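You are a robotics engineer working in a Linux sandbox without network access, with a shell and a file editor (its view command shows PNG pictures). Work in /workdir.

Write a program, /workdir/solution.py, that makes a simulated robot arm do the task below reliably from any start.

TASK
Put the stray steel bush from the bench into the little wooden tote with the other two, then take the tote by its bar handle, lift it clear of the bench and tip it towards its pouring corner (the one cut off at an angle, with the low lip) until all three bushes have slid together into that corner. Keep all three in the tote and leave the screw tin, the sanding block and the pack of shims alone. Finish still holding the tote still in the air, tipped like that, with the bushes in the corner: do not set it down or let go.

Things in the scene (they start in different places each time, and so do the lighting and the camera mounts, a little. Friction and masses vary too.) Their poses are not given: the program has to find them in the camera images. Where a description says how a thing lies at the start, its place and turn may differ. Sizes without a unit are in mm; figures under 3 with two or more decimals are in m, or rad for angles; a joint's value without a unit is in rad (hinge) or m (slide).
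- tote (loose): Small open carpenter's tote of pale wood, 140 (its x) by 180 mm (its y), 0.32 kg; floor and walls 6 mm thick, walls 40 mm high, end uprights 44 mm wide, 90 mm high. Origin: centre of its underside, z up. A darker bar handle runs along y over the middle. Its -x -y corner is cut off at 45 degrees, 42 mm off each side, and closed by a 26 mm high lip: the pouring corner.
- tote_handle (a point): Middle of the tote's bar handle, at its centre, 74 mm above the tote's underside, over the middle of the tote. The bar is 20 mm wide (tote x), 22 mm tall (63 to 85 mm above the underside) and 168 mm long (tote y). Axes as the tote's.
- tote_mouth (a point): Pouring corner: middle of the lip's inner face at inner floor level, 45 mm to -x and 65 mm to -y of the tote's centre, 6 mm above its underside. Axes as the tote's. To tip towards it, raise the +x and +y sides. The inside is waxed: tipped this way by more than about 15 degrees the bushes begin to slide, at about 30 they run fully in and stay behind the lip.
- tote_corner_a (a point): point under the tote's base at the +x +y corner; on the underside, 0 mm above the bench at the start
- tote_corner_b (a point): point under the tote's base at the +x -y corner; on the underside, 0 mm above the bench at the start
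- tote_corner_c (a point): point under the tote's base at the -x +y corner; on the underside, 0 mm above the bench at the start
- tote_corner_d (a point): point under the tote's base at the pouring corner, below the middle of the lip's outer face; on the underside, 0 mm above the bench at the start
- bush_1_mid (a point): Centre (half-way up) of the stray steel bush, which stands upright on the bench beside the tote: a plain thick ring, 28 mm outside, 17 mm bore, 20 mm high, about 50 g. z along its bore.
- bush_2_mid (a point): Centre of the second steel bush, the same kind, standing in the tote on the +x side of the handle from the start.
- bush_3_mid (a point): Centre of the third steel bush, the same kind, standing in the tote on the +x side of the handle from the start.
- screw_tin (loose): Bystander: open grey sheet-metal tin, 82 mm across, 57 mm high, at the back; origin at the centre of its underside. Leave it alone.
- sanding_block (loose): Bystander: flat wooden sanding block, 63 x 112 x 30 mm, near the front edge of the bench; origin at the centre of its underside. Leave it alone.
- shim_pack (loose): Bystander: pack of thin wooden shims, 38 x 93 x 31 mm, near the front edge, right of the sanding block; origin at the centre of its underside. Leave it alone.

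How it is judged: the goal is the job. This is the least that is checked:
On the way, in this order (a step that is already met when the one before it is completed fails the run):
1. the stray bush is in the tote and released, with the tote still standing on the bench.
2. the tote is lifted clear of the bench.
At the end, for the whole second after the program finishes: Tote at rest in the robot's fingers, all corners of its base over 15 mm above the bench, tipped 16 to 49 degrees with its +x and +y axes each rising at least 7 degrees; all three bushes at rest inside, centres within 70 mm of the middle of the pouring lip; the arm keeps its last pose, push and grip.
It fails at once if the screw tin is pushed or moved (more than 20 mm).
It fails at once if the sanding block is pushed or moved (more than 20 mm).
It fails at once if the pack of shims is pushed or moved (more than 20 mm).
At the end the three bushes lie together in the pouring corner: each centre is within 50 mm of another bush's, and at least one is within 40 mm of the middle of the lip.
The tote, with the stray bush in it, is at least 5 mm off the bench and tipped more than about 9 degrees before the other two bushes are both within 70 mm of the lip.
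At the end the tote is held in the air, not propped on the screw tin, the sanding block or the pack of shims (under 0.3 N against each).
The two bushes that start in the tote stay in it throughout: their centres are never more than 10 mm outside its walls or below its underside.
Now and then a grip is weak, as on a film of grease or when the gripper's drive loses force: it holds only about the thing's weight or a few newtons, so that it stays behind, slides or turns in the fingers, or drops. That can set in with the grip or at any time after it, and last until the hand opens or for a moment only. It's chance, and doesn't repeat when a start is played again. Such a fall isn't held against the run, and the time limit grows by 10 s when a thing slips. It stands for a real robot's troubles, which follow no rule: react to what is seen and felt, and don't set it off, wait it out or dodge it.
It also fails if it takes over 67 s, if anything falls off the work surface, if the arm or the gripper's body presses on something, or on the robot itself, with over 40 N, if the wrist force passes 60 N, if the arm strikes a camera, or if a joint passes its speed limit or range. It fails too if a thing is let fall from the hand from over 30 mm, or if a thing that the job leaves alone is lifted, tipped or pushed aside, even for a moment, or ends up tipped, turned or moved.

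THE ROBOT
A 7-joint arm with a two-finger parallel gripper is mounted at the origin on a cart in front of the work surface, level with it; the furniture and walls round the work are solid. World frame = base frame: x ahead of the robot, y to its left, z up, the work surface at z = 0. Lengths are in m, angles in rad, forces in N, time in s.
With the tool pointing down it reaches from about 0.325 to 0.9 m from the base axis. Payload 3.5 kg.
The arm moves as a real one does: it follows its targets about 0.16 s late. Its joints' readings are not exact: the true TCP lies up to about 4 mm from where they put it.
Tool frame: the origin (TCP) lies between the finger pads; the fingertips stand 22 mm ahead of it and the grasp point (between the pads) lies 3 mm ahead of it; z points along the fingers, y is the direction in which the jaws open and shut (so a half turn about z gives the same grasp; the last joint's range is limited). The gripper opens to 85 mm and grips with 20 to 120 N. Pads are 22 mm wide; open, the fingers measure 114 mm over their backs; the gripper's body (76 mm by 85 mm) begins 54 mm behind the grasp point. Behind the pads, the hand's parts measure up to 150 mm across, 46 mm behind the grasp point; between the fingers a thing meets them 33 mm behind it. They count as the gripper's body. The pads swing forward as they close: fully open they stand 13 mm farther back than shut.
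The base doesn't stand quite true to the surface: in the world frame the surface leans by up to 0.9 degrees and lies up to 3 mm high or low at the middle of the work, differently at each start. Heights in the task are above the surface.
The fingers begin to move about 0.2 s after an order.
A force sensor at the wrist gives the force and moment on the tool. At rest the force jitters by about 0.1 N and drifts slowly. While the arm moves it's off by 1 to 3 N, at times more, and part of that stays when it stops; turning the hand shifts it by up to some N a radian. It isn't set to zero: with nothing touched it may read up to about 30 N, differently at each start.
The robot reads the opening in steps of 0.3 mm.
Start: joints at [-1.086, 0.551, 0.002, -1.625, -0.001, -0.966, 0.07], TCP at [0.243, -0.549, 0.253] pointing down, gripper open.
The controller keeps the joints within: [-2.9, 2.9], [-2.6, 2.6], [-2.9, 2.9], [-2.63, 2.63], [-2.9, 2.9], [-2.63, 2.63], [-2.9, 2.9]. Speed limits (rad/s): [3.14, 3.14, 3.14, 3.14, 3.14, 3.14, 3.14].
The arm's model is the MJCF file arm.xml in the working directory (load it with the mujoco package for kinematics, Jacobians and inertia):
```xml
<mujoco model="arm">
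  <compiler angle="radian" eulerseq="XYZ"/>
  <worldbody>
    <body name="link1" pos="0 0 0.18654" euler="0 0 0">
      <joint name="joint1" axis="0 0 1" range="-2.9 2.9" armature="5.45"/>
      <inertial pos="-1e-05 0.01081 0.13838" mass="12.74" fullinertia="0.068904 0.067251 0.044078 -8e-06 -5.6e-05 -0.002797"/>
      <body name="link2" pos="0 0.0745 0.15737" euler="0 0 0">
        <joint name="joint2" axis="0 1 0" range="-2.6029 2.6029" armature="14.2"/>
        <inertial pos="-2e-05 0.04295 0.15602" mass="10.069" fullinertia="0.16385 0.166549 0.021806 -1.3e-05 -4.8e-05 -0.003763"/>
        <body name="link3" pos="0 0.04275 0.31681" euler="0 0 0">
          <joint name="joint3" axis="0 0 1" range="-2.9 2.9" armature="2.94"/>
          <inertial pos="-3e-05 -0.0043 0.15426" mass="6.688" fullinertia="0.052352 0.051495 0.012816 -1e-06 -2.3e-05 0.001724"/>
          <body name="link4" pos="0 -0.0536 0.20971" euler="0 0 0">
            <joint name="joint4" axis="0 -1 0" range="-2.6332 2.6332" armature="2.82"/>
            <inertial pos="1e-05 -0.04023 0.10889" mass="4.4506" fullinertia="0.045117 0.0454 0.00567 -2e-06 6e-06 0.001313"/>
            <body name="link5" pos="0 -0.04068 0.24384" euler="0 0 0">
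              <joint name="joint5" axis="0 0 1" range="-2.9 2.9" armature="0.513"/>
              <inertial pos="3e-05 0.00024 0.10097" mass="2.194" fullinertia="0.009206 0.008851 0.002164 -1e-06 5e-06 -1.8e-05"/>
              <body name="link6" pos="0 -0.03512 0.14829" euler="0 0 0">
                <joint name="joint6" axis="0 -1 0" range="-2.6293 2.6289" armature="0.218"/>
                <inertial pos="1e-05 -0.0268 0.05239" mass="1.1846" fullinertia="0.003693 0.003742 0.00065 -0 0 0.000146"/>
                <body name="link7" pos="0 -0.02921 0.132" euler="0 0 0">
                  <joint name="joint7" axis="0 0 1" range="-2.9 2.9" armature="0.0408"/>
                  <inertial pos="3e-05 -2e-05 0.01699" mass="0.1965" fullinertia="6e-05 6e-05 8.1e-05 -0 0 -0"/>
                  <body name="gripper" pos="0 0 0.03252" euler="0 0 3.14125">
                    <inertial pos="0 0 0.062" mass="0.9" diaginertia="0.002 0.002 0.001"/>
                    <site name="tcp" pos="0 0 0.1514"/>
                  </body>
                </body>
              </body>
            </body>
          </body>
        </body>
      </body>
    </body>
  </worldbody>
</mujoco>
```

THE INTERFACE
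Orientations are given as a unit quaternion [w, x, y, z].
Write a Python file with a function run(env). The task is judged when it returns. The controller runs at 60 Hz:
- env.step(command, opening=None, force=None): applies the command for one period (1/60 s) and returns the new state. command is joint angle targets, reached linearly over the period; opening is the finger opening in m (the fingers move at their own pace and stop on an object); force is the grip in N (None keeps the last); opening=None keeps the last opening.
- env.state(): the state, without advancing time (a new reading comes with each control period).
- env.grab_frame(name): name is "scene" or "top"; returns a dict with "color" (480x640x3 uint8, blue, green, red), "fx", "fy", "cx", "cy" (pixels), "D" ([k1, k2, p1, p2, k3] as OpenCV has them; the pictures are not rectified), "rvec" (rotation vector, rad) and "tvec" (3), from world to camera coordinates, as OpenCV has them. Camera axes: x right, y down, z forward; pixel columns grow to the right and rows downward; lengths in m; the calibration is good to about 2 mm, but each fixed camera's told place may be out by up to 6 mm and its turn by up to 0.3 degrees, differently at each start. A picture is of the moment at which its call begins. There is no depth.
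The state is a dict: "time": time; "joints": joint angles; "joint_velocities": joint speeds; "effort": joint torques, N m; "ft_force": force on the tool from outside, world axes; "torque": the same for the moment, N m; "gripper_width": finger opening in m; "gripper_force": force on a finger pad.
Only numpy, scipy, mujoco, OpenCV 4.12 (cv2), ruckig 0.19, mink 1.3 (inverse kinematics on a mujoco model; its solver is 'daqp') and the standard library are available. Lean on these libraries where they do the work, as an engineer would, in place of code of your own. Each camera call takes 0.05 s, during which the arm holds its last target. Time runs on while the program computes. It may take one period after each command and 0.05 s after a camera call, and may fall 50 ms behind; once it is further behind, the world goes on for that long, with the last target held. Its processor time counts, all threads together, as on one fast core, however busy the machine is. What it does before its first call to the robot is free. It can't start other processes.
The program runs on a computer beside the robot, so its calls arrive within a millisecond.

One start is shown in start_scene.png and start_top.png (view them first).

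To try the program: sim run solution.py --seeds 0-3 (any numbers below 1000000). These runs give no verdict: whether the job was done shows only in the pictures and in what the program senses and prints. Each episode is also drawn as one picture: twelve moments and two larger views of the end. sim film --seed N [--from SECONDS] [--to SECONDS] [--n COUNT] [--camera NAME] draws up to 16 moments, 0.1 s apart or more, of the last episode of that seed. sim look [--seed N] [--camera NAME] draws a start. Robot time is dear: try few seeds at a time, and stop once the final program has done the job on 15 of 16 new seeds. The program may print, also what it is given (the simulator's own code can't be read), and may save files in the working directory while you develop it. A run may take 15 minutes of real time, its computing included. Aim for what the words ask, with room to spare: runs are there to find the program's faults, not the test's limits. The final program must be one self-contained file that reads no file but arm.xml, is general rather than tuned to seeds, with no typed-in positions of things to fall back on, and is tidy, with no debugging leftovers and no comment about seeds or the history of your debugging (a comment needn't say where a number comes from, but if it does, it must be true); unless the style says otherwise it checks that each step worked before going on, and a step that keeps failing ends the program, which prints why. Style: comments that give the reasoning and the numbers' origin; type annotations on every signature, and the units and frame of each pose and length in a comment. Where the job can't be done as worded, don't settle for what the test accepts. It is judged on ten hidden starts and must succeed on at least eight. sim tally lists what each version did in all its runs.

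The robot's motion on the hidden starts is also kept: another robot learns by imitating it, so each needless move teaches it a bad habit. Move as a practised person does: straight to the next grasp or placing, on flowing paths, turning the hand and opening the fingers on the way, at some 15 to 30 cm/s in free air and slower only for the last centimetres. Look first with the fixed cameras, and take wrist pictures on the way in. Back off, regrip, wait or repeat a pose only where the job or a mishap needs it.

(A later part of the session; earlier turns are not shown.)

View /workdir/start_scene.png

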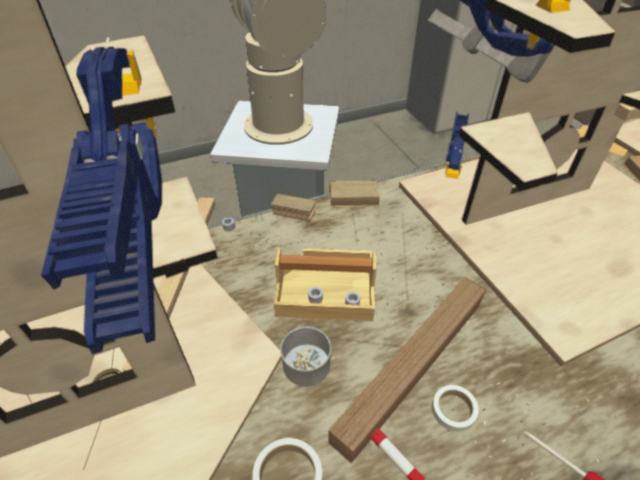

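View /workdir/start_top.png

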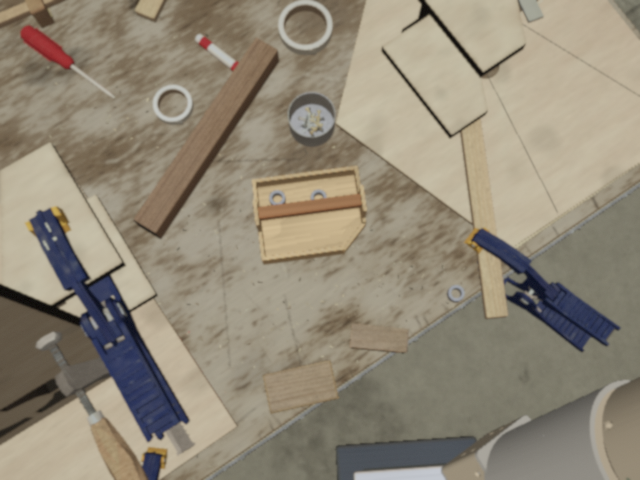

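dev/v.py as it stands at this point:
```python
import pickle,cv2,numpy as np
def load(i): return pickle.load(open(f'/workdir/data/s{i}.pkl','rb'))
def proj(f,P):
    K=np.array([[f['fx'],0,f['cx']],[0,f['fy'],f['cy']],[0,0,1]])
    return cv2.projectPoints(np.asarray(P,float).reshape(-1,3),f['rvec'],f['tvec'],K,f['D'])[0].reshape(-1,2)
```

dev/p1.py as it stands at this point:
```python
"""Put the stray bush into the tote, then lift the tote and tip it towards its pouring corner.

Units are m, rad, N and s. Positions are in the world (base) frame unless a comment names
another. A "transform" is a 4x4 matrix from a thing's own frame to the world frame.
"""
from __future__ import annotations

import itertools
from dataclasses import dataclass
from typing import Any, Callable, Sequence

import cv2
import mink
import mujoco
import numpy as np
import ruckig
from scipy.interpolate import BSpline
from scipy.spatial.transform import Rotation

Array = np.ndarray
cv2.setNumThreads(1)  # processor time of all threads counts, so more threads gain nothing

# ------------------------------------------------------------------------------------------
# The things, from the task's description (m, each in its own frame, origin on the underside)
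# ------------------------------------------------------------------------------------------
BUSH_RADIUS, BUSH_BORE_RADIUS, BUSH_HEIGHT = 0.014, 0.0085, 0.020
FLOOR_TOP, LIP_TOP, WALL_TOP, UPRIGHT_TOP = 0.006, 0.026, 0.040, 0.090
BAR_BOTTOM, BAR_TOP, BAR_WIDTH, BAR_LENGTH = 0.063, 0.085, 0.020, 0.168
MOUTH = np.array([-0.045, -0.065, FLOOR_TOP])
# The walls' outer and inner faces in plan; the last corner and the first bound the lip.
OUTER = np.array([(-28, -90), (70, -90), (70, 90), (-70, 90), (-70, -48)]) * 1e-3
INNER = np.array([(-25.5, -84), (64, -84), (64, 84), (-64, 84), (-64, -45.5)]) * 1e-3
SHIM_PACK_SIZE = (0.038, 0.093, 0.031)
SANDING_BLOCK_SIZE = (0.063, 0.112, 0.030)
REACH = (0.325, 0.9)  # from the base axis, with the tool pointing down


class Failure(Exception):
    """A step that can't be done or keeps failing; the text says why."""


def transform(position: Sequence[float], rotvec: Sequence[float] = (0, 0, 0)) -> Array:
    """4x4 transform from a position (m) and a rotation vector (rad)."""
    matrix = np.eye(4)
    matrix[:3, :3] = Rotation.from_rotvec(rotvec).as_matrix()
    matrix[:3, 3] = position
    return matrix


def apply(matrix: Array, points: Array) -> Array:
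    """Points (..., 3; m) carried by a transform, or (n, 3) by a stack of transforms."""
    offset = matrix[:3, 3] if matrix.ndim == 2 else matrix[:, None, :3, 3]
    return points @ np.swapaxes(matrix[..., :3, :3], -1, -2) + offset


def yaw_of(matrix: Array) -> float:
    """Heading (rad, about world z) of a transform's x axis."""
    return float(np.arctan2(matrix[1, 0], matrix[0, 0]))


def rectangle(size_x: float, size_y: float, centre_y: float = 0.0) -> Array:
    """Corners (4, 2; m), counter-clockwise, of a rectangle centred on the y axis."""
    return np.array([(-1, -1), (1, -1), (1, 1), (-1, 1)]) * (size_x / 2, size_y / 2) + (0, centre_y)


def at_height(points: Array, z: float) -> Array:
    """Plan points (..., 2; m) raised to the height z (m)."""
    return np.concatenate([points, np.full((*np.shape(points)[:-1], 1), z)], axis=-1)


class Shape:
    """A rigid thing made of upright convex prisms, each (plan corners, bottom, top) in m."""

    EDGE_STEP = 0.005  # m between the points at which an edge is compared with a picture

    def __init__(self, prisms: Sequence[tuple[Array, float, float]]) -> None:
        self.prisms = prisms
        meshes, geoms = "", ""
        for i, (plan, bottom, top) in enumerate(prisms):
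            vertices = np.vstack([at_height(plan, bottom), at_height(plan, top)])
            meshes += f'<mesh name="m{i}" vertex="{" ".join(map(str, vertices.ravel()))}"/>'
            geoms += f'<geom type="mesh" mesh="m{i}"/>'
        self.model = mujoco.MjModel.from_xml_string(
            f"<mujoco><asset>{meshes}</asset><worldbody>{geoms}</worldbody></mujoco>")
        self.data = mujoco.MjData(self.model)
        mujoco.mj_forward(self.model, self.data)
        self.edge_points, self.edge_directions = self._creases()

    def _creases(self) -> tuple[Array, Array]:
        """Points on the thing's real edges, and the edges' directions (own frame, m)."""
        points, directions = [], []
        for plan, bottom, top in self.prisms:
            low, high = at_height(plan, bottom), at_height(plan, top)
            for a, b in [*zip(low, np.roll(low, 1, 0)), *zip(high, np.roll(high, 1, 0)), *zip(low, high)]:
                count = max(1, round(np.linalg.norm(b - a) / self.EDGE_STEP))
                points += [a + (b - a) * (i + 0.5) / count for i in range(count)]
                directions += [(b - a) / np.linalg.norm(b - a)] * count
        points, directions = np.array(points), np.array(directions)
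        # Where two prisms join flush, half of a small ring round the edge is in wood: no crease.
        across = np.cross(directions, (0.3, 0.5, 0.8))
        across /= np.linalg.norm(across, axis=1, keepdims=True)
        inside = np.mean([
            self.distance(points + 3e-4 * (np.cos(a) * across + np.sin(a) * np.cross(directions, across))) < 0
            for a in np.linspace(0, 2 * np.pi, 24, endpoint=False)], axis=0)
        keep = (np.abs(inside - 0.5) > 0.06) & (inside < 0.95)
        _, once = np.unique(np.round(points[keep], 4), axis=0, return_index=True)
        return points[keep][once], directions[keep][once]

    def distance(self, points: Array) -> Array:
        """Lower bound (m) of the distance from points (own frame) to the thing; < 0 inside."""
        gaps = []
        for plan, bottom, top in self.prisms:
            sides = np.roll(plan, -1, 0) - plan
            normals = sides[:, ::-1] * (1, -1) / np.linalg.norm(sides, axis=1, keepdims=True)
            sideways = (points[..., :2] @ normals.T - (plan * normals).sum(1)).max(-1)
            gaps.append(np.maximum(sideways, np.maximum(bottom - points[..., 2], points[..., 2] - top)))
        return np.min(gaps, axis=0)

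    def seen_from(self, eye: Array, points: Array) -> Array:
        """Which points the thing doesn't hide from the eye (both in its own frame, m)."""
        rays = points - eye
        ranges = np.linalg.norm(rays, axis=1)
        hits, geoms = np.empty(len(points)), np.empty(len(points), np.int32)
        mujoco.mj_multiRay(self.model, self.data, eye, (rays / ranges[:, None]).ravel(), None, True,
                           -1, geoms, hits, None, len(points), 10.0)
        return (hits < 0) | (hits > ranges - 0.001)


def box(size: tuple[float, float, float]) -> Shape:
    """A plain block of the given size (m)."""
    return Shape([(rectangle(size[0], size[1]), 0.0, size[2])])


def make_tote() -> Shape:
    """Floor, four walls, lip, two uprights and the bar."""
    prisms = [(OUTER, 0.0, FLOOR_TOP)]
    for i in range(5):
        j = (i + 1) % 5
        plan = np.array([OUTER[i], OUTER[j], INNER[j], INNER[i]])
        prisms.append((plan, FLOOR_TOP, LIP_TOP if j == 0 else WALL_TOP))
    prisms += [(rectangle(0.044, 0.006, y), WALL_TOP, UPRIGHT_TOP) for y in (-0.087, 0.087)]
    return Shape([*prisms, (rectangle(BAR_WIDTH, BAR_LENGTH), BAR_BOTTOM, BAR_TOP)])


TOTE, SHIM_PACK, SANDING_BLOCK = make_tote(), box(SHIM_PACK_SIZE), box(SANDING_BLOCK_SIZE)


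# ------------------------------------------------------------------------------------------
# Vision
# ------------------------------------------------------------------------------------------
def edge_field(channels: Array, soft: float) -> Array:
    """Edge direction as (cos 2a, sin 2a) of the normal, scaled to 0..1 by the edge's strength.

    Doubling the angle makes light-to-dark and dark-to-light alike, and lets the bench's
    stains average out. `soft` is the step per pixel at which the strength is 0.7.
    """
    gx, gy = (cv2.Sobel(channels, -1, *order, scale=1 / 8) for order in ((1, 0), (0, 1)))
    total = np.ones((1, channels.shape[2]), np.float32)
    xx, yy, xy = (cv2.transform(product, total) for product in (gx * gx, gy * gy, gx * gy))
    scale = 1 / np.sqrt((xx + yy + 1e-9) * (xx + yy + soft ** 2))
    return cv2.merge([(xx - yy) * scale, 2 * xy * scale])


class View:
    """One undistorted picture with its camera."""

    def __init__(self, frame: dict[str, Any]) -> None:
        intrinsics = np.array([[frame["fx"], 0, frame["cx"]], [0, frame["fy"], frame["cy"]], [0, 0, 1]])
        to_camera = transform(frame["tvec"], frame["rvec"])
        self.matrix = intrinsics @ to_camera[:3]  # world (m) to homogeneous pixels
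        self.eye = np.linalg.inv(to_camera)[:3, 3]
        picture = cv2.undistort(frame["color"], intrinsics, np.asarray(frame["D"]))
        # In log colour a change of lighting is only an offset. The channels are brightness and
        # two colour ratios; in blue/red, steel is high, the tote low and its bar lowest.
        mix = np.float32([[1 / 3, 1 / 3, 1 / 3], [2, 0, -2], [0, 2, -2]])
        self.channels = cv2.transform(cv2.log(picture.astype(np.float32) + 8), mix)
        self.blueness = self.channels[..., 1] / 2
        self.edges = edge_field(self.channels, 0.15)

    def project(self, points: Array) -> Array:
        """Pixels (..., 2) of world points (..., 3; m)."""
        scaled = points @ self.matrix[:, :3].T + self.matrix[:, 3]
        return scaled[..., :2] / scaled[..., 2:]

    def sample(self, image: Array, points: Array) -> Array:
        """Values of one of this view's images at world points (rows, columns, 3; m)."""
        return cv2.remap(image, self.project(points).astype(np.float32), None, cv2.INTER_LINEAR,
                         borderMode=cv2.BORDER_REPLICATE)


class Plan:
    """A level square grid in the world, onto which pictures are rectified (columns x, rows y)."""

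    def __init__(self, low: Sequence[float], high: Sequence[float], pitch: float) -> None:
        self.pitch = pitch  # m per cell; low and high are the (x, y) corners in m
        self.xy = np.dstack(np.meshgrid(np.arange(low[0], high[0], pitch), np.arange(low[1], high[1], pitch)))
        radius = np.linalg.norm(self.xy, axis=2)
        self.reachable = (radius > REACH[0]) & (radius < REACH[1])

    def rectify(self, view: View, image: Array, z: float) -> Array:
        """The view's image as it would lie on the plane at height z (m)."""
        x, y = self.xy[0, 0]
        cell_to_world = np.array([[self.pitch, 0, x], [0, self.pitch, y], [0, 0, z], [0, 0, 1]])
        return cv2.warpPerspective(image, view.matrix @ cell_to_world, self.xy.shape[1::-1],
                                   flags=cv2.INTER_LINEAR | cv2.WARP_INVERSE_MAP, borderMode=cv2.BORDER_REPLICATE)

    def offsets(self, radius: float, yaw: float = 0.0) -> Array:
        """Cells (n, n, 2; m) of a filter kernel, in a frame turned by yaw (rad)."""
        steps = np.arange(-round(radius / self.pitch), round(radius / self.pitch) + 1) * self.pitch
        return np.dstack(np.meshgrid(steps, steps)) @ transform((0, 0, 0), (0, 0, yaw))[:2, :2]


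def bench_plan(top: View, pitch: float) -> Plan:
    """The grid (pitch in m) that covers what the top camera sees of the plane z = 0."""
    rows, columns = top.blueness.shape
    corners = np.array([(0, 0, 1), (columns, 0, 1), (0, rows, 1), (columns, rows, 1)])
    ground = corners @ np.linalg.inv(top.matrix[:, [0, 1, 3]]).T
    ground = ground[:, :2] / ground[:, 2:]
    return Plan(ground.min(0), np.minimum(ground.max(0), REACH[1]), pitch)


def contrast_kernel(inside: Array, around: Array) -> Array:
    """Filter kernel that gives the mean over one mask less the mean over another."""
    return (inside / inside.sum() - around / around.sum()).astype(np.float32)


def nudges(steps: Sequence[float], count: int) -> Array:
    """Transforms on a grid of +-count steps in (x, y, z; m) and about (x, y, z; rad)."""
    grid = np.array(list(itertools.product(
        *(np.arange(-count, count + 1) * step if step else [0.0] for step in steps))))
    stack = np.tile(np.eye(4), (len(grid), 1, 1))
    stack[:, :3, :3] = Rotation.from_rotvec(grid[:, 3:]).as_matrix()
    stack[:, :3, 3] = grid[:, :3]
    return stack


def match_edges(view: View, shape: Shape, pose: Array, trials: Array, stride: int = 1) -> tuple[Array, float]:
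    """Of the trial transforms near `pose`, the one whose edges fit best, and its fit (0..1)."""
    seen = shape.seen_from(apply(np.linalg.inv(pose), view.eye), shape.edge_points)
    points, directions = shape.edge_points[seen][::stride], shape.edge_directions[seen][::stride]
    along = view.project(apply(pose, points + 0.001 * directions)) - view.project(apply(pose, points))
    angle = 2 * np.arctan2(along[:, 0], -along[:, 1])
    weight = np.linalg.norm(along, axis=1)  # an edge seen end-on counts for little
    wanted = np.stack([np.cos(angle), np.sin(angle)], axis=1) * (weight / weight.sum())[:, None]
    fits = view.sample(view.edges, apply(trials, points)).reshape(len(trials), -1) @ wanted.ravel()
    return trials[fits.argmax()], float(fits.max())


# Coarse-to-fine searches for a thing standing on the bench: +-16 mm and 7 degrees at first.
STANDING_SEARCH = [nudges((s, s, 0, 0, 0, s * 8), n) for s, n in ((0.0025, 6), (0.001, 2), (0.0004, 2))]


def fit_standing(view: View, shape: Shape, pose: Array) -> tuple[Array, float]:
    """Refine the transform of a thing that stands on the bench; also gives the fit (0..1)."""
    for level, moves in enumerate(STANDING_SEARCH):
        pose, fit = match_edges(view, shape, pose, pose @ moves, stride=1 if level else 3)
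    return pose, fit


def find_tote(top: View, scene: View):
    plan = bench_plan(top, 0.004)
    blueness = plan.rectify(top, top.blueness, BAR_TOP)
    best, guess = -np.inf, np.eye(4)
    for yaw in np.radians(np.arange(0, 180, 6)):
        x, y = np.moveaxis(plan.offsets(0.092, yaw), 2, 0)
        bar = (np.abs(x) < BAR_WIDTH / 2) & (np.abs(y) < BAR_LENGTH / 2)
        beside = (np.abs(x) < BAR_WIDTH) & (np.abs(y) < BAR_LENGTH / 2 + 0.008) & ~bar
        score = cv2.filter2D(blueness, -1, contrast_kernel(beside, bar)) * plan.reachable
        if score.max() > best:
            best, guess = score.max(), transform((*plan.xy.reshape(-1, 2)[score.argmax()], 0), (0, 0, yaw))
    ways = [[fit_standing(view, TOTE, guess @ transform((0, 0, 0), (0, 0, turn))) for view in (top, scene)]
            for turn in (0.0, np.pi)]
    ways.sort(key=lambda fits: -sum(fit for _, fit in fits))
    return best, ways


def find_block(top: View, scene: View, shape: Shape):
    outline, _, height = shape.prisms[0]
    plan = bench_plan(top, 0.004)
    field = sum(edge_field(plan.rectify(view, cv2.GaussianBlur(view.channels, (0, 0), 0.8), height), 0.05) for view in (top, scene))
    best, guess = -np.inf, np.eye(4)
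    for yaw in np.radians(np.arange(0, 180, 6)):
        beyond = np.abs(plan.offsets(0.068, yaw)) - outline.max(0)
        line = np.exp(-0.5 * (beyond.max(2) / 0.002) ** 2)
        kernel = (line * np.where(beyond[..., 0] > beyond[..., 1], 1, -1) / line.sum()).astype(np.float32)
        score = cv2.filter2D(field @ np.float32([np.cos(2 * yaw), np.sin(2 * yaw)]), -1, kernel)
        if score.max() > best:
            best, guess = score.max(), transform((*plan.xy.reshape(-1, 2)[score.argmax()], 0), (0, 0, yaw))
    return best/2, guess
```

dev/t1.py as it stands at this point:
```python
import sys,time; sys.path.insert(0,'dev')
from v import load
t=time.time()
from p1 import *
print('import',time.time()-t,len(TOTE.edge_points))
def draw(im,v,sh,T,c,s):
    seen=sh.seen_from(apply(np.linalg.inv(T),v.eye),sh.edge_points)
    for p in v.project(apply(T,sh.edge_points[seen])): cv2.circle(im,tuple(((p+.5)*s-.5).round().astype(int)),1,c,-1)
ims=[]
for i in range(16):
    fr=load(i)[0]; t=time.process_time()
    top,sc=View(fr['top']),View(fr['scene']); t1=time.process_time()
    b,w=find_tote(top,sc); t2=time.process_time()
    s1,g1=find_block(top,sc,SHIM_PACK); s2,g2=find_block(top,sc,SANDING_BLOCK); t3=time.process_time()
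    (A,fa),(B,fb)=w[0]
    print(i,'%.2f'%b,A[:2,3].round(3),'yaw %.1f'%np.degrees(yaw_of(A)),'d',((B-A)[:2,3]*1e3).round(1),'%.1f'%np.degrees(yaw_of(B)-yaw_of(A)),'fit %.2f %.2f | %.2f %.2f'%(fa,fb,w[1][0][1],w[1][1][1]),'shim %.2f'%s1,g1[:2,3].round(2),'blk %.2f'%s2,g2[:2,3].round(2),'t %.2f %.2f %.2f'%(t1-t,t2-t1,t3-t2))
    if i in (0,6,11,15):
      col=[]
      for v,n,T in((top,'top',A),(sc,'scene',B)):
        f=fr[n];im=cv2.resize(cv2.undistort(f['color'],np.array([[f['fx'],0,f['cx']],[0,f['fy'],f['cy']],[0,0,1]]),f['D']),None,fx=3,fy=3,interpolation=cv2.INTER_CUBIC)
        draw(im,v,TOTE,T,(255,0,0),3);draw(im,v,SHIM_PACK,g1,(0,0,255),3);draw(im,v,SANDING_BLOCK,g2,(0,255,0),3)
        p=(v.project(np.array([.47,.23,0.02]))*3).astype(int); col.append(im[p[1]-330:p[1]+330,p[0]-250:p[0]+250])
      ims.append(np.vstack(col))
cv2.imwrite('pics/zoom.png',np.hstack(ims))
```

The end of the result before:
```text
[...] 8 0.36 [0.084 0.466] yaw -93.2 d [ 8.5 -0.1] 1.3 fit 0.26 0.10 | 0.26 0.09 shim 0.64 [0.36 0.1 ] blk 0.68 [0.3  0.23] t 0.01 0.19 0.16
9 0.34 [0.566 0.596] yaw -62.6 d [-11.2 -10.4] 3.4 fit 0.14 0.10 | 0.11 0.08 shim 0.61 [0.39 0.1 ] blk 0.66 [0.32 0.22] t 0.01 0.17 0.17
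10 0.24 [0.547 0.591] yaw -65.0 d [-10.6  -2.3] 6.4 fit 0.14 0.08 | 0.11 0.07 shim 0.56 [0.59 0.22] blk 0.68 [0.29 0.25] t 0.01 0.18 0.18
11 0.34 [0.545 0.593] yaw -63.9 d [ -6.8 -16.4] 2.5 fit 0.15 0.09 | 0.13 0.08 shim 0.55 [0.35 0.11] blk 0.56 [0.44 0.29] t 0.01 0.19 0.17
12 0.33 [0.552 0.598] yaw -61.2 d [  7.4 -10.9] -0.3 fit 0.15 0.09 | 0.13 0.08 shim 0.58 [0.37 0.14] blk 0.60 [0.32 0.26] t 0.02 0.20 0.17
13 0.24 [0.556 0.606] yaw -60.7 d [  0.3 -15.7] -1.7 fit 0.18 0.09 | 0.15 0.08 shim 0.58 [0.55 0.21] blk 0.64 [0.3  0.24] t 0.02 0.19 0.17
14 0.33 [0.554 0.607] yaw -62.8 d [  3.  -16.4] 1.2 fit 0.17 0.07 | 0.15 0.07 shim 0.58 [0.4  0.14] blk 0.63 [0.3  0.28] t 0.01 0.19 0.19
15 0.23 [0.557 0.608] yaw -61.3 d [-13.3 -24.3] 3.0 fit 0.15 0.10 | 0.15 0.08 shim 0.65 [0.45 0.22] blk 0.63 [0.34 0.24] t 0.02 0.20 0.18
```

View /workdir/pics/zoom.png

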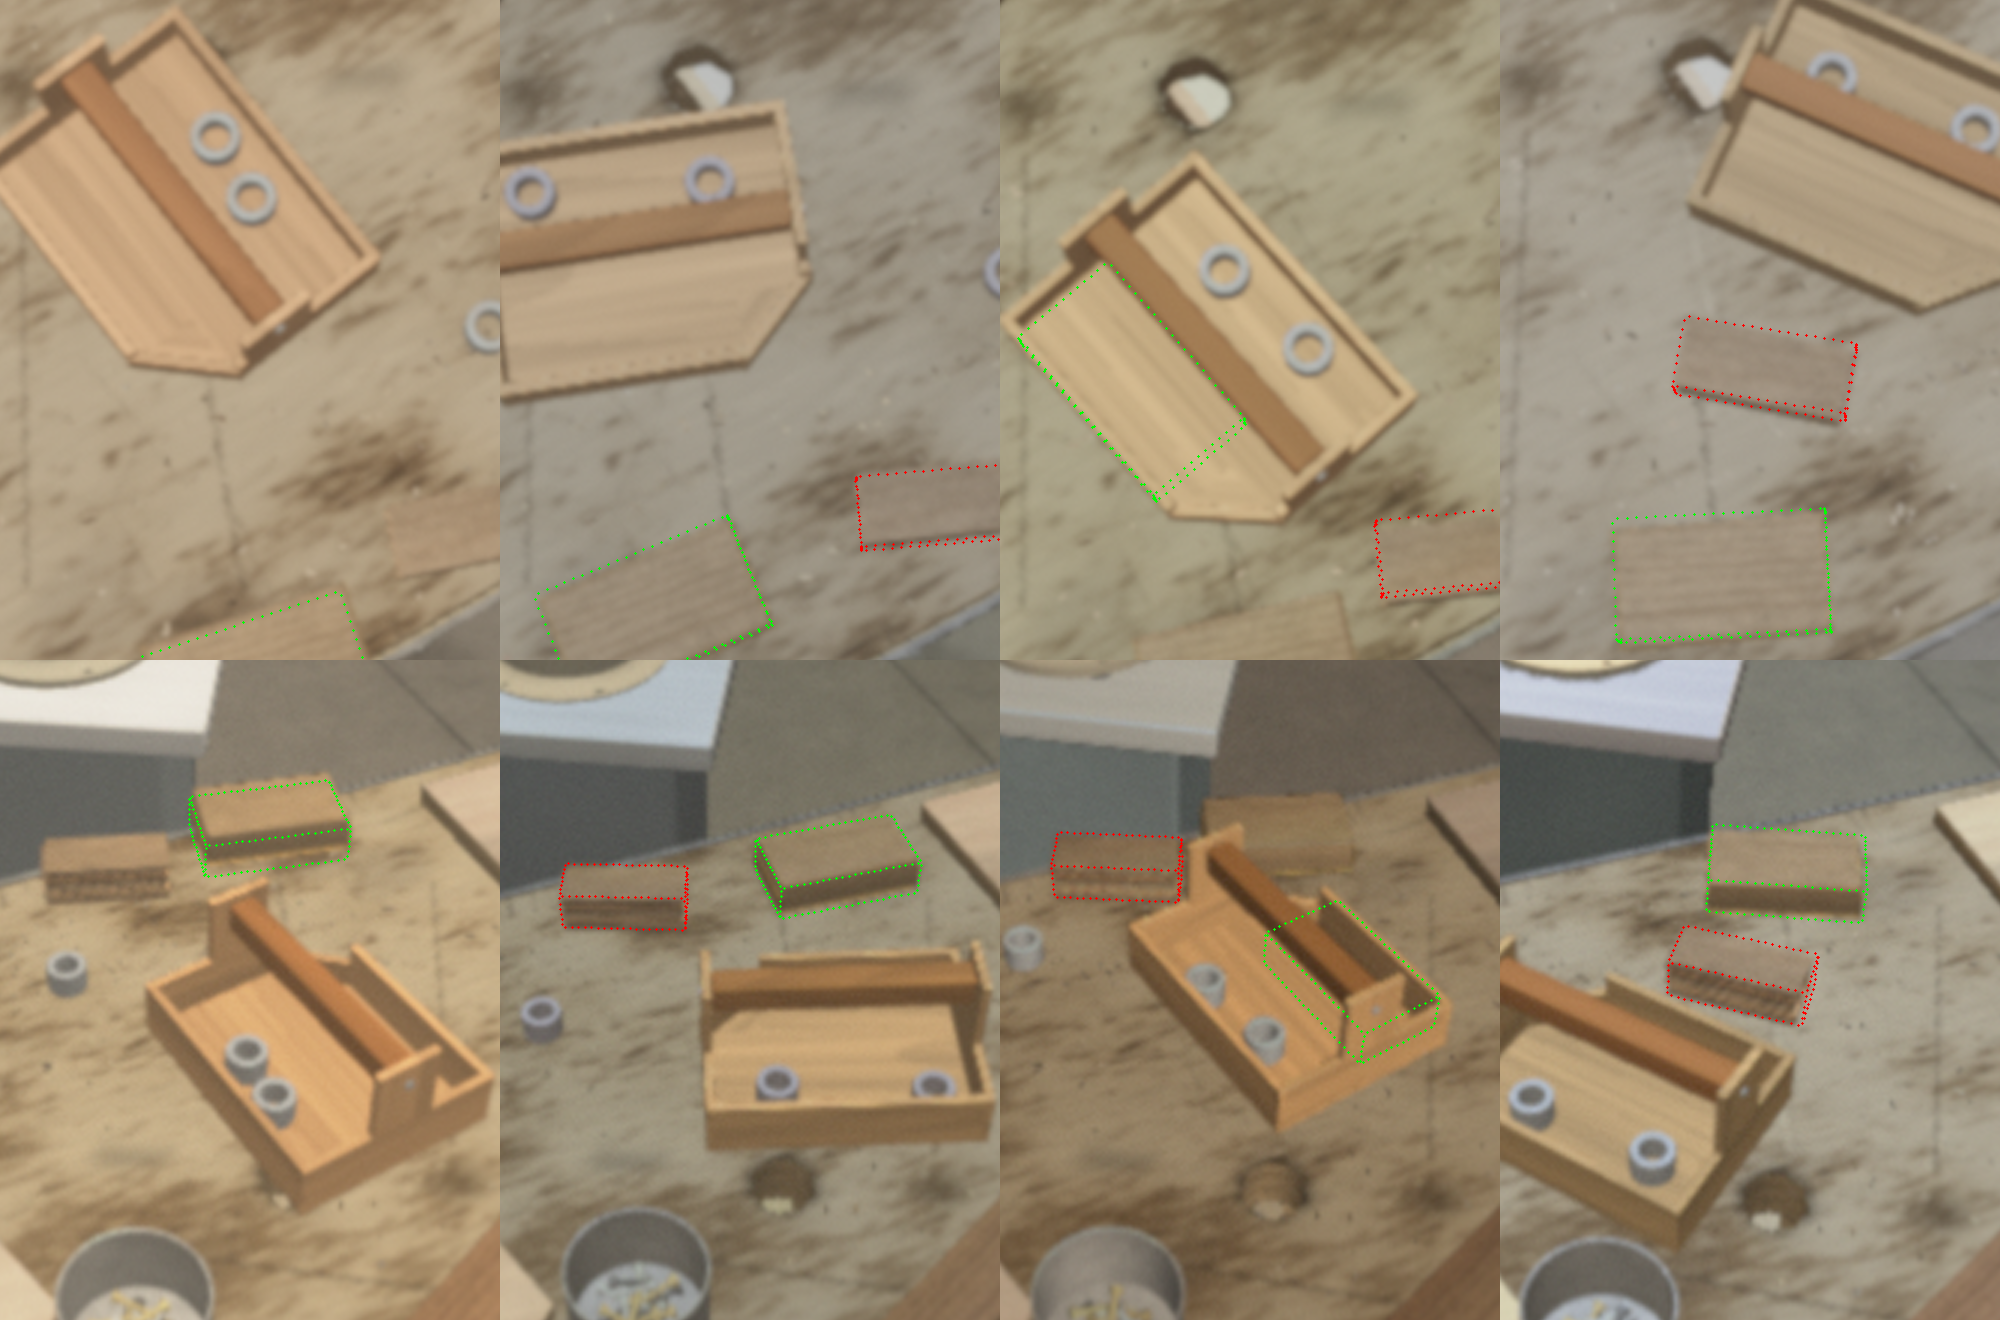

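```bash
cd /workdir; python - <<'E'
s=open('dev/p1.py').read()
s=s[:s.index('def find_tote')]+'''def find_tote(top: View, scene: View):
    plan = bench_plan(top, 0.004)
    blueness = plan.rectify(top, top.blueness, BAR_TOP)
    blueness = np.minimum(blueness, np.median(blueness))  # so that blue clutter makes no contrast
    best, guess = -np.inf, np.eye(4)
    for yaw in np.radians(np.arange(0, 180, 6)):
        x, y = np.moveaxis(plan.offsets(0.088, yaw), 2, 0)
        strips = [(np.abs(x - side * BAR_WIDTH) < BAR_WIDTH / 2) & (np.abs(y) < BAR_LENGTH / 2) for side in (-1, 0, 1)]
        score = np.minimum(*(cv2.filter2D(blueness, -1, contrast_kernel(strips[i], strips[1])) for i in (0, 2)))
        score *= plan.reachable
        if score.max() > best:
            best, guess = score.max(), transform((*plan.xy.reshape(-1, 2)[score.argmax()], 0), (0, 0, yaw))
    ways = [[fit_standing(view, TOTE, guess @ transform((0, 0, 0), (0, 0, turn))) for view in (top, scene)]
            for turn in (0.0, np.pi)]
    ways.sort(key=lambda fits: -sum(fit for _, fit in fits))
    return best, ways


def outside_tote(plan, view, tote, z):
    mask = np.ones(view.blueness.shape, np.uint8)
    cv2.fillConvexPoly(mask, cv2.convexHull(view.project(apply(tote, TOTE.edge_points)).astype(np.int32)), 0)
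    return plan.rectify(view, cv2.erode(mask, np.ones((7, 7))), z)


def find_block(top: View, scene: View, shape: Shape, tote):
    outline, _, height = shape.prisms[0]
    plan = Plan(tote[:2, 3] - 0.36, tote[:2, 3] + 0.36, 0.004)
    field = sum(edge_field(plan.rectify(view, cv2.GaussianBlur(view.channels, (0, 0), 0.8), height), 0.05)
                * outside_tote(plan, view, tote, height)[..., None] for view in (top, scene))
    best, guess = -np.inf, np.eye(4)
    for yaw in np.radians(np.arange(0, 180, 6)):
        beyond = np.abs(plan.offsets(0.068, yaw)) - outline.max(0)
        line = np.exp(-0.5 * (beyond.max(2) / 0.002) ** 2)
        aligned = field @ np.float32([np.cos(2 * yaw), np.sin(2 * yaw)])
        sides, ends = line * (beyond[..., 0] > beyond[..., 1]), line * (beyond[..., 0] <= beyond[..., 1])
        score = cv2.filter2D(aligned, -1, contrast_kernel(sides, ends))/2
        if score.max() > best:
            best, guess = score.max(), transform((*plan.xy.reshape(-1, 2)[score.argmax()], 0), (0, 0, yaw))
    return best/2, guess
'''
open('dev/p1.py','w').write(s)
E
sed -i 's/sc,SHIM_PACK); /sc,SHIM_PACK,w[0][0][0]); /; s/sc,SANDING_BLOCK); /sc,SANDING_BLOCK,w[0][0][0]); /' dev/t1.py
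OMP_NUM_THREADS=1 OPENBLAS_NUM_THREADS=1 python dev/t1.py
```

View /workdir/pics/zoom.png

```text
import 0.3059391975402832 831
0 0.18 [0.535 0.271] yaw -51.9 d [-16.    1.9] 0.6 fit 0.56 0.57 | 0.46 0.48 shim 0.43 [0.19 0.47] blk 0.55 [0.28 0.23] t 0.02 0.27 0.11
1 0.22 [0.524 0.226] yaw 45.0 d [12.7 -7.5] 0.6 fit 0.59 0.62 | 0.52 0.51 shim 0.43 [0.6  0.45] blk 0.47 [0.3  0.23] t 0.02 0.26 0.10
2 0.18 [0.534 0.266] yaw -39.4 d [-3.6  2.1] 0.7 fit 0.59 0.60 | 0.50 0.50 shim 0.56 [0.36 0.13] blk 0.66 [0.29 0.24] t 0.01 0.26 0.11
3 0.22 [0.541 0.235] yaw 13.0 d [5.2 4.3] -0.1 fit 0.55 0.62 | 0.48 0.53 shim 0.46 [ 0.4  -0.12] blk 0.52 [0.32 0.23] t 0.01 0.25 0.11
4 0.19 [0.528 0.265] yaw -34.0 d [-4.3 -5.2] 0.1 fit 0.61 0.59 | 0.52 0.51 shim 0.42 [0.18 0.47] blk 0.58 [0.29 0.26] t 0.01 0.27 0.10
5 0.24 [0.534 0.297] yaw -22.9 d [-2.2 -2.7] 1.3 fit 0.61 0.64 | 0.52 0.54 shim 0.63 [0.39 0.1 ] blk 0.66 [0.29 0.23] t 0.01 0.26 0.12
6 0.17 [0.513 0.292] yaw 10.2 d [0.5 0.5] 0.2 fit 0.55 0.63 | 0.46 0.53 shim 0.64 [0.38 0.12] blk 0.70 [0.31 0.28] t 0.01 0.26 0.11
7 0.22 [0.524 0.281] yaw -36.7 d [-3.3  2.9] 0.6 fit 0.60 0.60 | 0.51 0.51 shim 0.57 [0.35 0.11] blk 0.70 [0.28 0.23] t 0.01 0.26 0.11
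8 0.23 [0.504 0.266] yaw 34.9 d [5.3 2.1] 0.2 fit 0.59 0.61 | 0.50 0.48 shim 0.62 [0.36 0.1 ] blk 0.65 [0.3  0.23] t 0.01 0.28 0.11
9 0.22 [0.522 0.282] yaw 26.8 d [-6.3  0.3] 0.2 fit 0.58 0.61 | 0.50 0.48 shim 0.58 [0.39 0.1 ] blk 0.62 [0.32 0.22] t 0.01 0.27 0.12
10 0.16 [0.537 0.207] yaw -33.2 d [-1.5  2.6] 0.2 fit 0.55 0.57 | 0.48 0.48 shim 0.48 [0.39 0.13] blk 0.67 [0.29 0.25] t 0.02 0.28 0.11
11 0.21 [0.452 0.253] yaw -47.3 d [ 7.  -1.8] -0.0 fit 0.59 0.57 | 0.49 0.47 shim 0.47 [0.35 0.12] blk 0.49 [ 0.42 -0.11] t 0.01 0.26 0.11
12 0.21 [0.525 0.267] yaw -38.8 d [ 2.3 -4.1] 0.2 fit 0.59 0.60 | 0.49 0.52 shim 0.53 [0.37 0.13] blk 0.54 [0.33 0.26] t 0.01 0.28 0.11
13 0.18 [0.505 0.237] yaw 8.5 d [-10.4  -2.1] 0.1 fit 0.55 0.63 | 0.47 0.56 shim 0.52 [0.37 0.11] blk 0.64 [0.3  0.24] t 0.01 0.27 0.11
14 0.23 [0.517 0.277] yaw 47.4 d [ 3.3 -5. ] 0.1 fit 0.55 0.58 | 0.49 0.48 shim 0.59 [0.4  0.13] blk 0.58 [0.3  0.27] t 0.02 0.25 0.10
15 0.19 [0.569 0.16 ] yaw -21.0 d [ 2.1 -2.7] 0.3 fit 0.54 0.58 | 0.45 0.49 shim 0.65 [0.45 0.22] blk 0.64 [0.34 0.24] t 0.02 0.27 0.11
```

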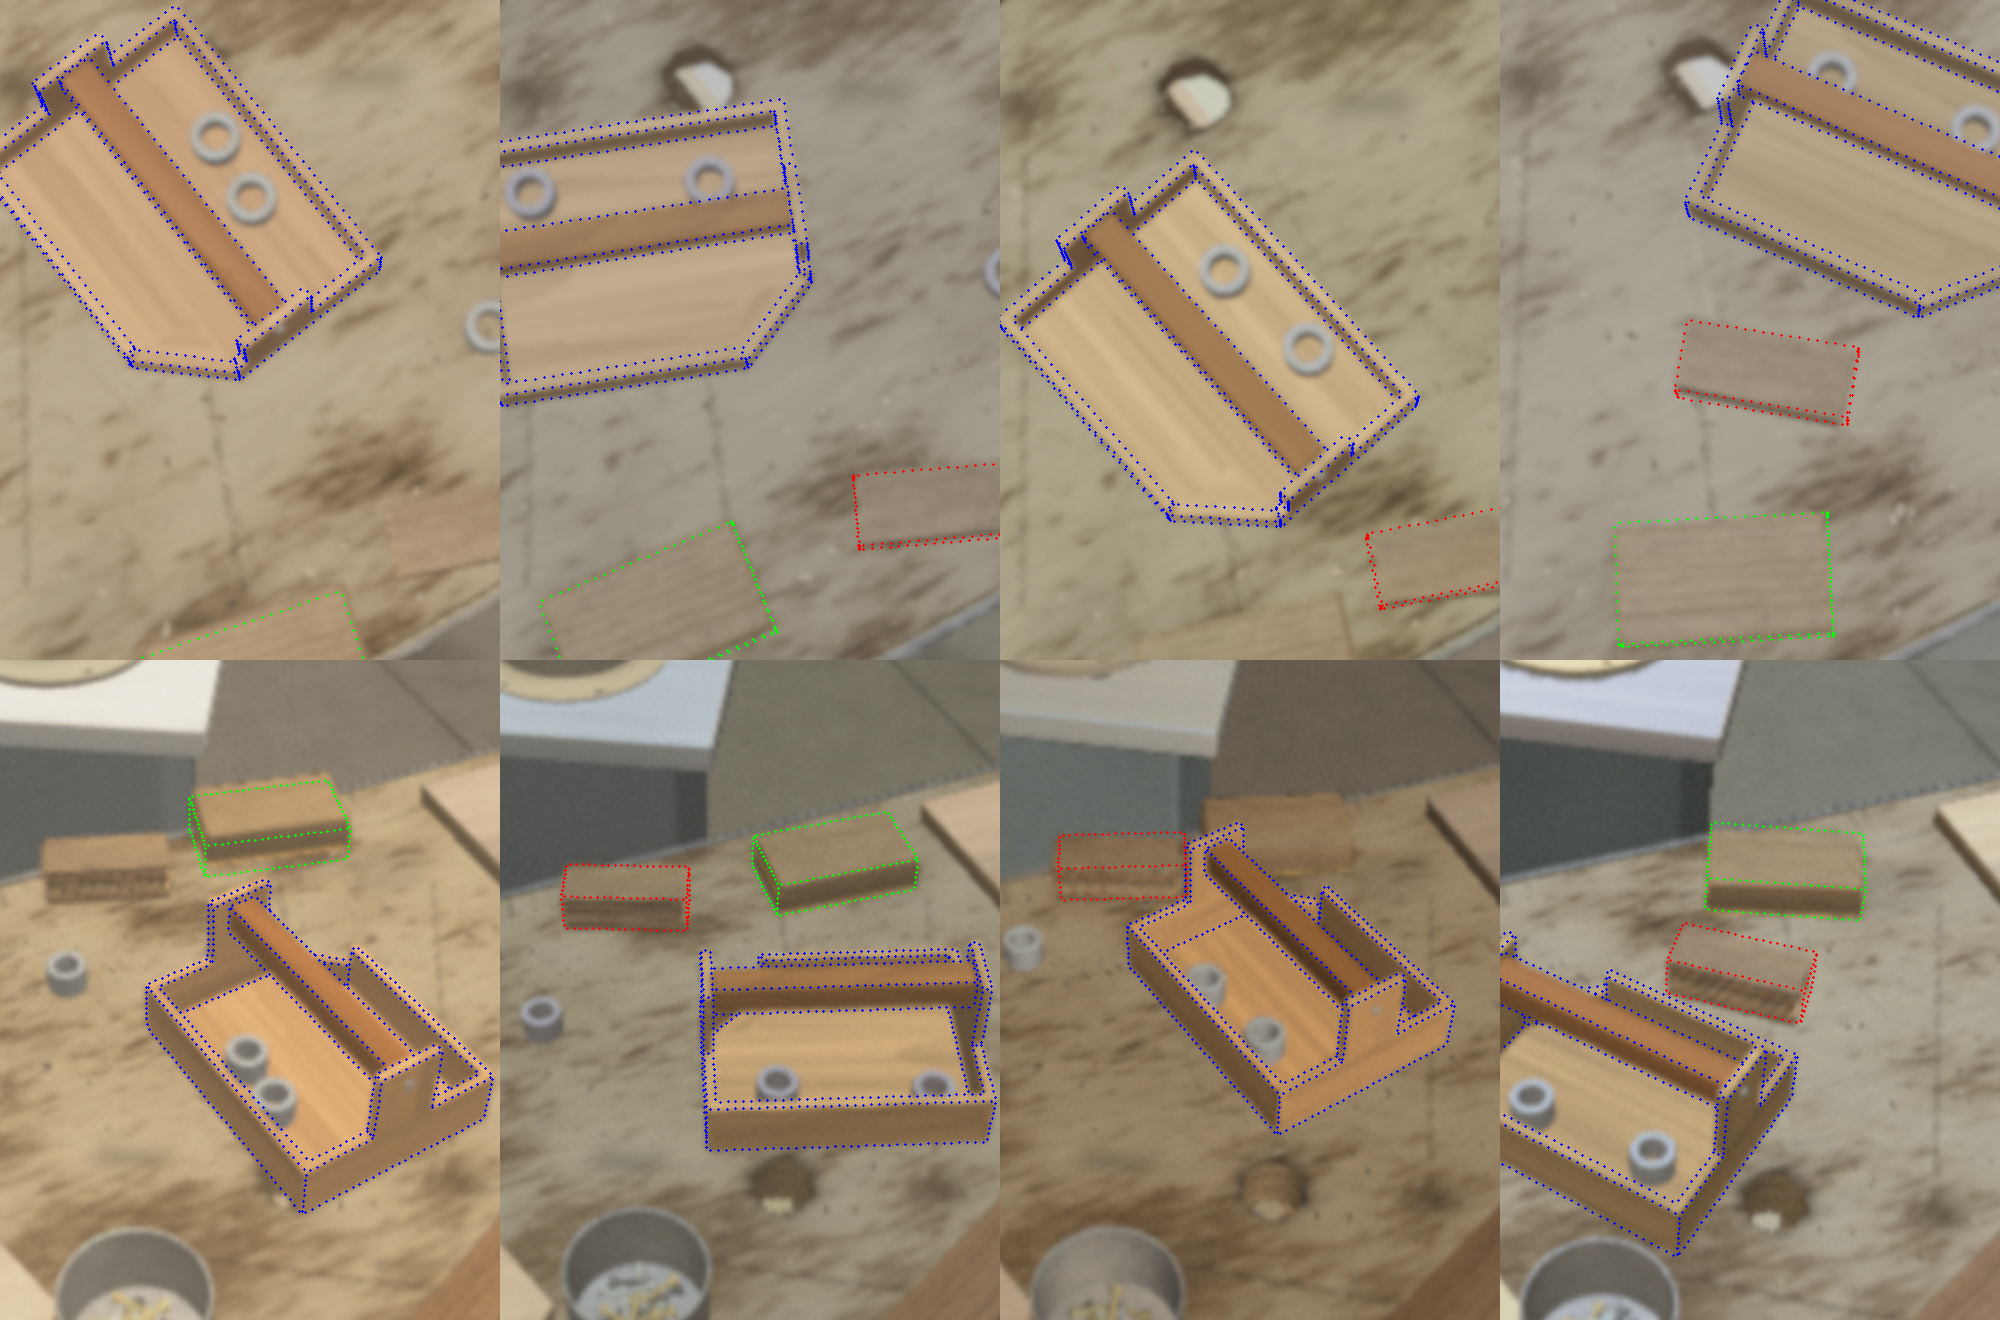

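```bash
cd /workdir; cat >> dev/p1.py <<'E'

def bush_scores(top, scene, plan):
    r = np.linalg.norm(plan.offsets(0.024), axis=2)
    ring = (r > BUSH_BORE_RADIUS) & (r < BUSH_RADIUS)
    around = (r > 0.017) & (r < 0.023)
    bt = plan.rectify(top, top.blueness, BUSH_HEIGHT)
    a = np.minimum(cv2.filter2D(bt, -1, contrast_kernel(ring, around)), cv2.filter2D(bt, -1, contrast_kernel(ring, r < 0.006)))
    out=[a]
    for v in (top, scene):
        th = cv2.morphologyEx(plan.rectify(v, cv2.GaussianBlur(v.blueness,(0,0),.7), 0.012), cv2.MORPH_TOPHAT, (r<0.022).astype(np.uint8))
        out.append(cv2.filter2D(th, -1, contrast_kernel(r<0.013, around)))
    return out
E
cat > dev/t2.py <<'E'
import sys,time; sys.path.insert(0,'dev')
from v import load
from p1 import *
def peaks(s,plan,n):
    s=s*plan.reachable;o=[]
    for _ in range(n):
        k=np.unravel_index(s.argmax(),s.shape);o.append((plan.xy[k],s[k],k));s[np.linalg.norm(plan.xy-plan.xy[k],axis=2)<.02]=0
    return o
for i in range(16):
    fr=load(i)[0]
    top,sc=View(fr['top']),View(fr['scene'])
    b,w=find_tote(top,sc)
    (A,fa),(B,fb)=w[0]
    T=A.copy();T[:2,3]+=(B-A)[:2,3]*(.3,.55)
    top.matrix=top.matrix@transform((A-T)[:3,3]);sc.matrix=sc.matrix@transform((B-T)[:3,3])
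    s1,g1=find_block(top,sc,SHIM_PACK,T); s2,g2=find_block(top,sc,SANDING_BLOCK,T)
    t=time.process_time()
    plan=Plan(T[:2,3]-.36,T[:2,3]+.36,.002)
    a,bt,bs=bush_scores(top,sc,plan);t=time.process_time()-t
    print(i,'shim %.2f'%s1,g1[:2,3].round(2),'blk %.2f'%s2,g2[:2,3].round(2),'%.2f'%t)
    loc=lambda p:(apply(np.linalg.inv(T),np.r_[p,0])[:2]*1e3).round().astype(int)
    print('   ring',*['%s %.2f|'%(p.round(3),s) for p,s,k in peaks(a,plan,5)])
    print('   blob',*['%s %.2f,%.2f|'%(loc(p),bt[k],bs[k]) for p,s,k in peaks(np.minimum(bt,bs),plan,5)])
    print('   tblob',*['%s %.2f|'%(p.round(2),s) for p,s,k in peaks(bt,plan,6)])
E
OMP_NUM_THREADS=1 OPENBLAS_NUM_THREADS=1 python dev/t2.py
```

```text
0 shim 0.53 [0.36 0.11] blk 0.71 [0.28 0.23] 0.04
   ring [0.54  0.232] 0.31| [0.574 0.252] 0.31| [0.434 0.53 ] 0.27| [0.452 0.54 ] 0.24| [0.468 0.102] 0.21|
   blob [44 24] 0.24,0.25| [ 38 -17] 0.23,0.28| [  95 -154] 0.15,0.17| [165 117] 0.09,0.09| [ 18 278] 0.08,0.08|
   tblob [ 0.51 -0.09] 1.02| [0.19 0.48] 0.59| [0.56 0.63] 0.35| [0.47 0.55] 0.30| [0.4  0.52] 0.27| [0.44 0.54] 0.26|
1 shim 0.61 [0.39 0.13] blk 0.71 [0.29 0.23] 0.04
   ring [ 0.406 -0.138] 0.33| [0.592 0.21 ] 0.30| [0.512 0.286] 0.28| [0.43  0.538] 0.28| [0.448 0.548] 0.21|
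   blob [ 38 -55] 0.24,0.29| [35 55] 0.24,0.33| [-134  -69] 0.15,0.20| [ 124 -133] 0.13,0.12| [-219 -202] 0.49,0.12|
   tblob [ 0.51 -0.08] 0.59| [0.19 0.48] 0.58| [0.17 0.49] 0.39| [ 0.41 -0.14] 0.38| [0.47 0.56] 0.33| [ 0.5 -0.1] 0.32|
2 shim 0.55 [0.36 0.13] blk 0.62 [0.3  0.24] 0.04
   ring [0.231 0.483] 0.28| [0.593 0.283] 0.28| [0.541 0.225] 0.26| [0.459 0.545] 0.26| [0.429 0.531] 0.21|
   blob [36 53] 0.21,0.29| [ 34 -26] 0.20,0.35| [-411  -66] 0.18,0.19| [  92 -131] 0.14,0.21| [195 106] 0.11,0.14|
   tblob [ 0.52 -0.08] 0.61| [0.19 0.48] 0.57| [0.54 0.63] 0.38| [0.4  0.52] 0.28| [0.48 0.56] 0.27| [0.47 0.6 ] 0.26|
3 shim 0.56 [0.39 0.11] blk 0.62 [0.32 0.23] 0.04
   ring [0.428 0.532] 0.29| [0.594 0.198] 0.27| [0.568 0.292] 0.24| [0.478 0.068] 0.22| [0.448 0.54 ] 0.22|
   blob [37 47] 0.20,0.19| [ 40 -50] 0.18,0.16| [ -99 -152] 0.15,0.22| [169 -59] 0.10,0.10| [ 313 -129] 0.09,0.11|
   tblob [0.19 0.48] 0.65| [ 0.52 -0.09] 0.60| [0.49 0.6 ] 0.39| [ 0.5 -0.1] 0.32| [0.47 0.55] 0.31| [ 0.49 -0.12] 0.30|
4 shim 0.51 [0.35 0.11] blk 0.72 [0.29 0.26] 0.04
   ring [0.587 0.288] 0.32| [0.545 0.21 ] 0.32| [0.425 0.536] 0.27| [0.497 0.014] 0.23| [0.445 0.544] 0.21|
   blob [35 55] 0.24,0.26| [ 41 -33] 0.19,0.17| [ 116 -226] 0.15,0.15| [169  46] 0.12,0.12| [352 119] 0.09,0.10|
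   tblob [ 0.51 -0.08] 0.64| [0.18 0.48] 0.59| [0.52 0.62] 0.40| [0.46 0.55] 0.36| [0.45 0.59] 0.31| [0.37 0.57] 0.28|
5 shim 0.65 [0.39 0.1 ] blk 0.68 [0.29 0.23] 0.04
   ring [0.458 0.538] 0.28| [0.592 0.342] 0.28| [0.566 0.632] 0.27| [0.588 0.644] 0.27| [0.234 0.476] 0.23|
   blob [33 66] 0.20,0.21| [ 31 -13] 0.20,0.21| [  20 -280] 0.14,0.15| [204  -1] 0.13,0.12| [232 -50] 0.11,0.12|
   tblob [0.19 0.48] 0.64| [0.48 0.55] 0.34| [0.61 0.65] 0.34| [0.44 0.57] 0.28| [0.47 0.59] 0.28| [0.59 0.34] 0.27|
6 shim 0.64 [0.38 0.12] blk 0.70 [0.31 0.28] 0.04
   ring [0.545 0.356] 0.28| [0.225 0.486] 0.27| [0.555 0.256] 0.25| [0.449 0.548] 0.21| [0.507 0.088] 0.20|
   blob [ 35 -43] 0.20,0.20| [-322  245] 0.15,0.15| [39 60] 0.14,0.14| [ -40 -200] 0.14,0.14| [ 197 -105] 0.10,0.10|
   tblob [0.58 0.65] 0.65| [0.19 0.48] 0.63| [0.17 0.48] 0.38| [0.47 0.56] 0.27| [0.38 0.58] 0.26| [0.55 0.36] 0.24|
7 shim 0.59 [0.35 0.11] blk 0.68 [0.29 0.23] 0.04
   ring [0.535 0.228] 0.30| [0.573 0.294] 0.30| [0.425 0.53 ] 0.27| [0.443 0.54 ] 0.25| [0.403 0.578] 0.19|
   blob [33 42] 0.24,0.28| [ 42 -36] 0.21,0.20| [  61 -236] 0.11,0.12| [348 132] 0.09,0.10| [257  50] 0.08,0.08|
   tblob [0.57 0.64] 0.72| [ 0.51 -0.08] 0.69| [0.18 0.48] 0.60| [0.16 0.48] 0.43| [0.46 0.55] 0.36| [0.37 0.56] 0.28|
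8 shim 0.60 [0.36 0.1 ] blk 0.67 [0.3  0.22] 0.04
   ring [0.476 0.017] 0.26| [0.516 0.309] 0.24| [0.234 0.471] 0.22| [0.462 0.535] 0.19| [0.552 0.255] 0.19|
   blob [-177  376] 0.29,0.72| [34 28] 0.24,0.24| [ 34 -36] 0.22,0.23| [-169 -187] 0.17,0.17| [ 154 -188] 0.11,0.11|
   tblob [ 0.52 -0.09] 1.00| [0.19 0.48] 0.71| [0.58 0.63] 0.36| [0.48 0.55] 0.32| [0.15 0.48] 0.29| [0.62 0.26] 0.28|
9 shim 0.64 [0.39 0.1 ] blk 0.65 [0.32 0.22] 0.04
   ring [0.466 0.546] 0.27| [0.242 0.484] 0.23| [0.436 0.53 ] 0.19| [0.572 0.64 ] 0.19| [0.544 0.04 ] 0.19|
   blob [-224  337] 0.26,0.23| [ 35 -38] 0.22,0.22| [33 57] 0.22,0.23| [ -88 -229] 0.14,0.17| [ 141 -201] 0.12,0.17|
   tblob [ 0.52 -0.08] 0.73| [0.19 0.48] 0.67| [0.59 0.64] 0.52| [0.17 0.48] 0.32| [0.49 0.56] 0.31| [0.4  0.57] 0.27|
10 shim 0.51 [0.38 0.14] blk 0.69 [0.29 0.25] 0.04
   ring [0.599 0.232] 0.30| [0.557 0.174] 0.30| [ 0.457 -0.014] 0.23| [0.225 0.48 ] 0.21| [ 0.403 -0.136] 0.20|
   blob [40 55] 0.25,0.28| [ 37 -16] 0.25,0.34| [  54 -230] 0.17,0.20| [298 166] 0.11,0.12| [160  52] 0.10,0.12|
   tblob [ 0.51 -0.08] 0.59| [0.19 0.49] 0.58| [ 0.5 -0.1] 0.32| [ 0.39 -0.15] 0.30| [ 0.49 -0.11] 0.30| [ 0.47 -0.13] 0.28|
11 shim 0.51 [0.35 0.12] blk 0.53 [0.81 0.42] 0.04
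   ring [0.462 0.198] 0.30| [0.506 0.244] 0.30| [0.45 0.54] 0.28| [0.222 0.476] 0.25| [0.42  0.526] 0.22|
   blob [-371  -69] 0.27,0.29| [-386  -91] 0.25,0.27| [41 33] 0.22,0.34| [-401 -104] 0.23,0.22| [ 45 -28] 0.21,0.23|
   tblob [ 0.51 -0.09] 0.64| [0.18 0.48] 0.63| [0.16 0.48] 0.47| [ 0.49 -0.11] 0.40| [0.46 0.59] 0.27| [0.38 0.57] 0.26|
12 shim 0.57 [0.37 0.14] blk 0.65 [0.33 0.26] 0.04
   ring [0.548 0.221] 0.32| [0.57  0.271] 0.29| [0.454 0.545] 0.28| [0.228 0.483] 0.27| [0.422 0.529] 0.23|
   blob [-413  -52] 0.42,0.48| [32 33] 0.24,0.29| [ 43 -22] 0.20,0.20| [ 101 -273] 0.12,0.12| [176 139] 0.06,0.07|
   tblob [ 0.51 -0.08] 0.62| [0.19 0.48] 0.60| [0.17 0.48] 0.41| [0.53 0.62] 0.39| [0.48 0.56] 0.32| [0.46 0.59] 0.29|
13 shim 0.59 [0.37 0.11] blk 0.69 [0.3  0.24] 0.04
   ring [0.552 0.214] 0.29| [0.534 0.266] 0.28| [0.462 0.028] 0.20| [0.228 0.466] 0.17| [0.226 0.492] 0.16|
   blob [-307  301] 0.31,0.34| [36 25] 0.21,0.18| [ -71 -202] 0.14,0.16| [ 40 -30] 0.12,0.11| [ 238 -110] 0.10,0.12|
   tblob [0.19 0.48] 0.54| [ 0.52 -0.08] 0.44| [0.16 0.49] 0.36| [0.47 0.56] 0.25| [0.54 0.27] 0.24| [0.55 0.21] 0.23|
14 shim 0.61 [0.4  0.13] blk 0.67 [0.3  0.27] 0.04
   ring [0.506 0.338] 0.31| [0.566 0.278] 0.31| [0.456 0.552] 0.25| [0.426 0.536] 0.23| [0.23  0.488] 0.22|
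   blob [-85 403] 0.35,0.37| [ 38 -33] 0.27,0.30| [40 54] 0.27,0.27| [-155 -183] 0.15,0.20| [ 118 -188] 0.11,0.14|
   tblob [ 0.52 -0.09] 0.95| [0.19 0.48] 0.60| [0.54 0.63] 0.39| [0.17 0.49] 0.37| [0.47 0.6 ] 0.30| [0.48 0.56] 0.29|
15 shim 0.64 [0.45 0.22] blk 0.63 [0.34 0.23] 0.04
   ring [0.589 0.113] 0.19| [0.427 0.021] 0.16| [0.613 0.195] 0.14| [0.233 0.491] 0.13| [ 0.403 -0.135] 0.11|
   blob [ 37 -35] 0.20,0.23| [36 50] 0.18,0.18| [ -82 -182] 0.12,0.16| [  3 104] 0.11,0.11| [165  66] 0.10,0.14|
   tblob [ 0.52 -0.08] 0.43| [ 0.47 -0.14] 0.25| [ 0.48 -0.13] 0.24| [0.59 0.11] 0.22| [0.61 0.26] 0.22| [ 0.5 -0.1] 0.21|
```

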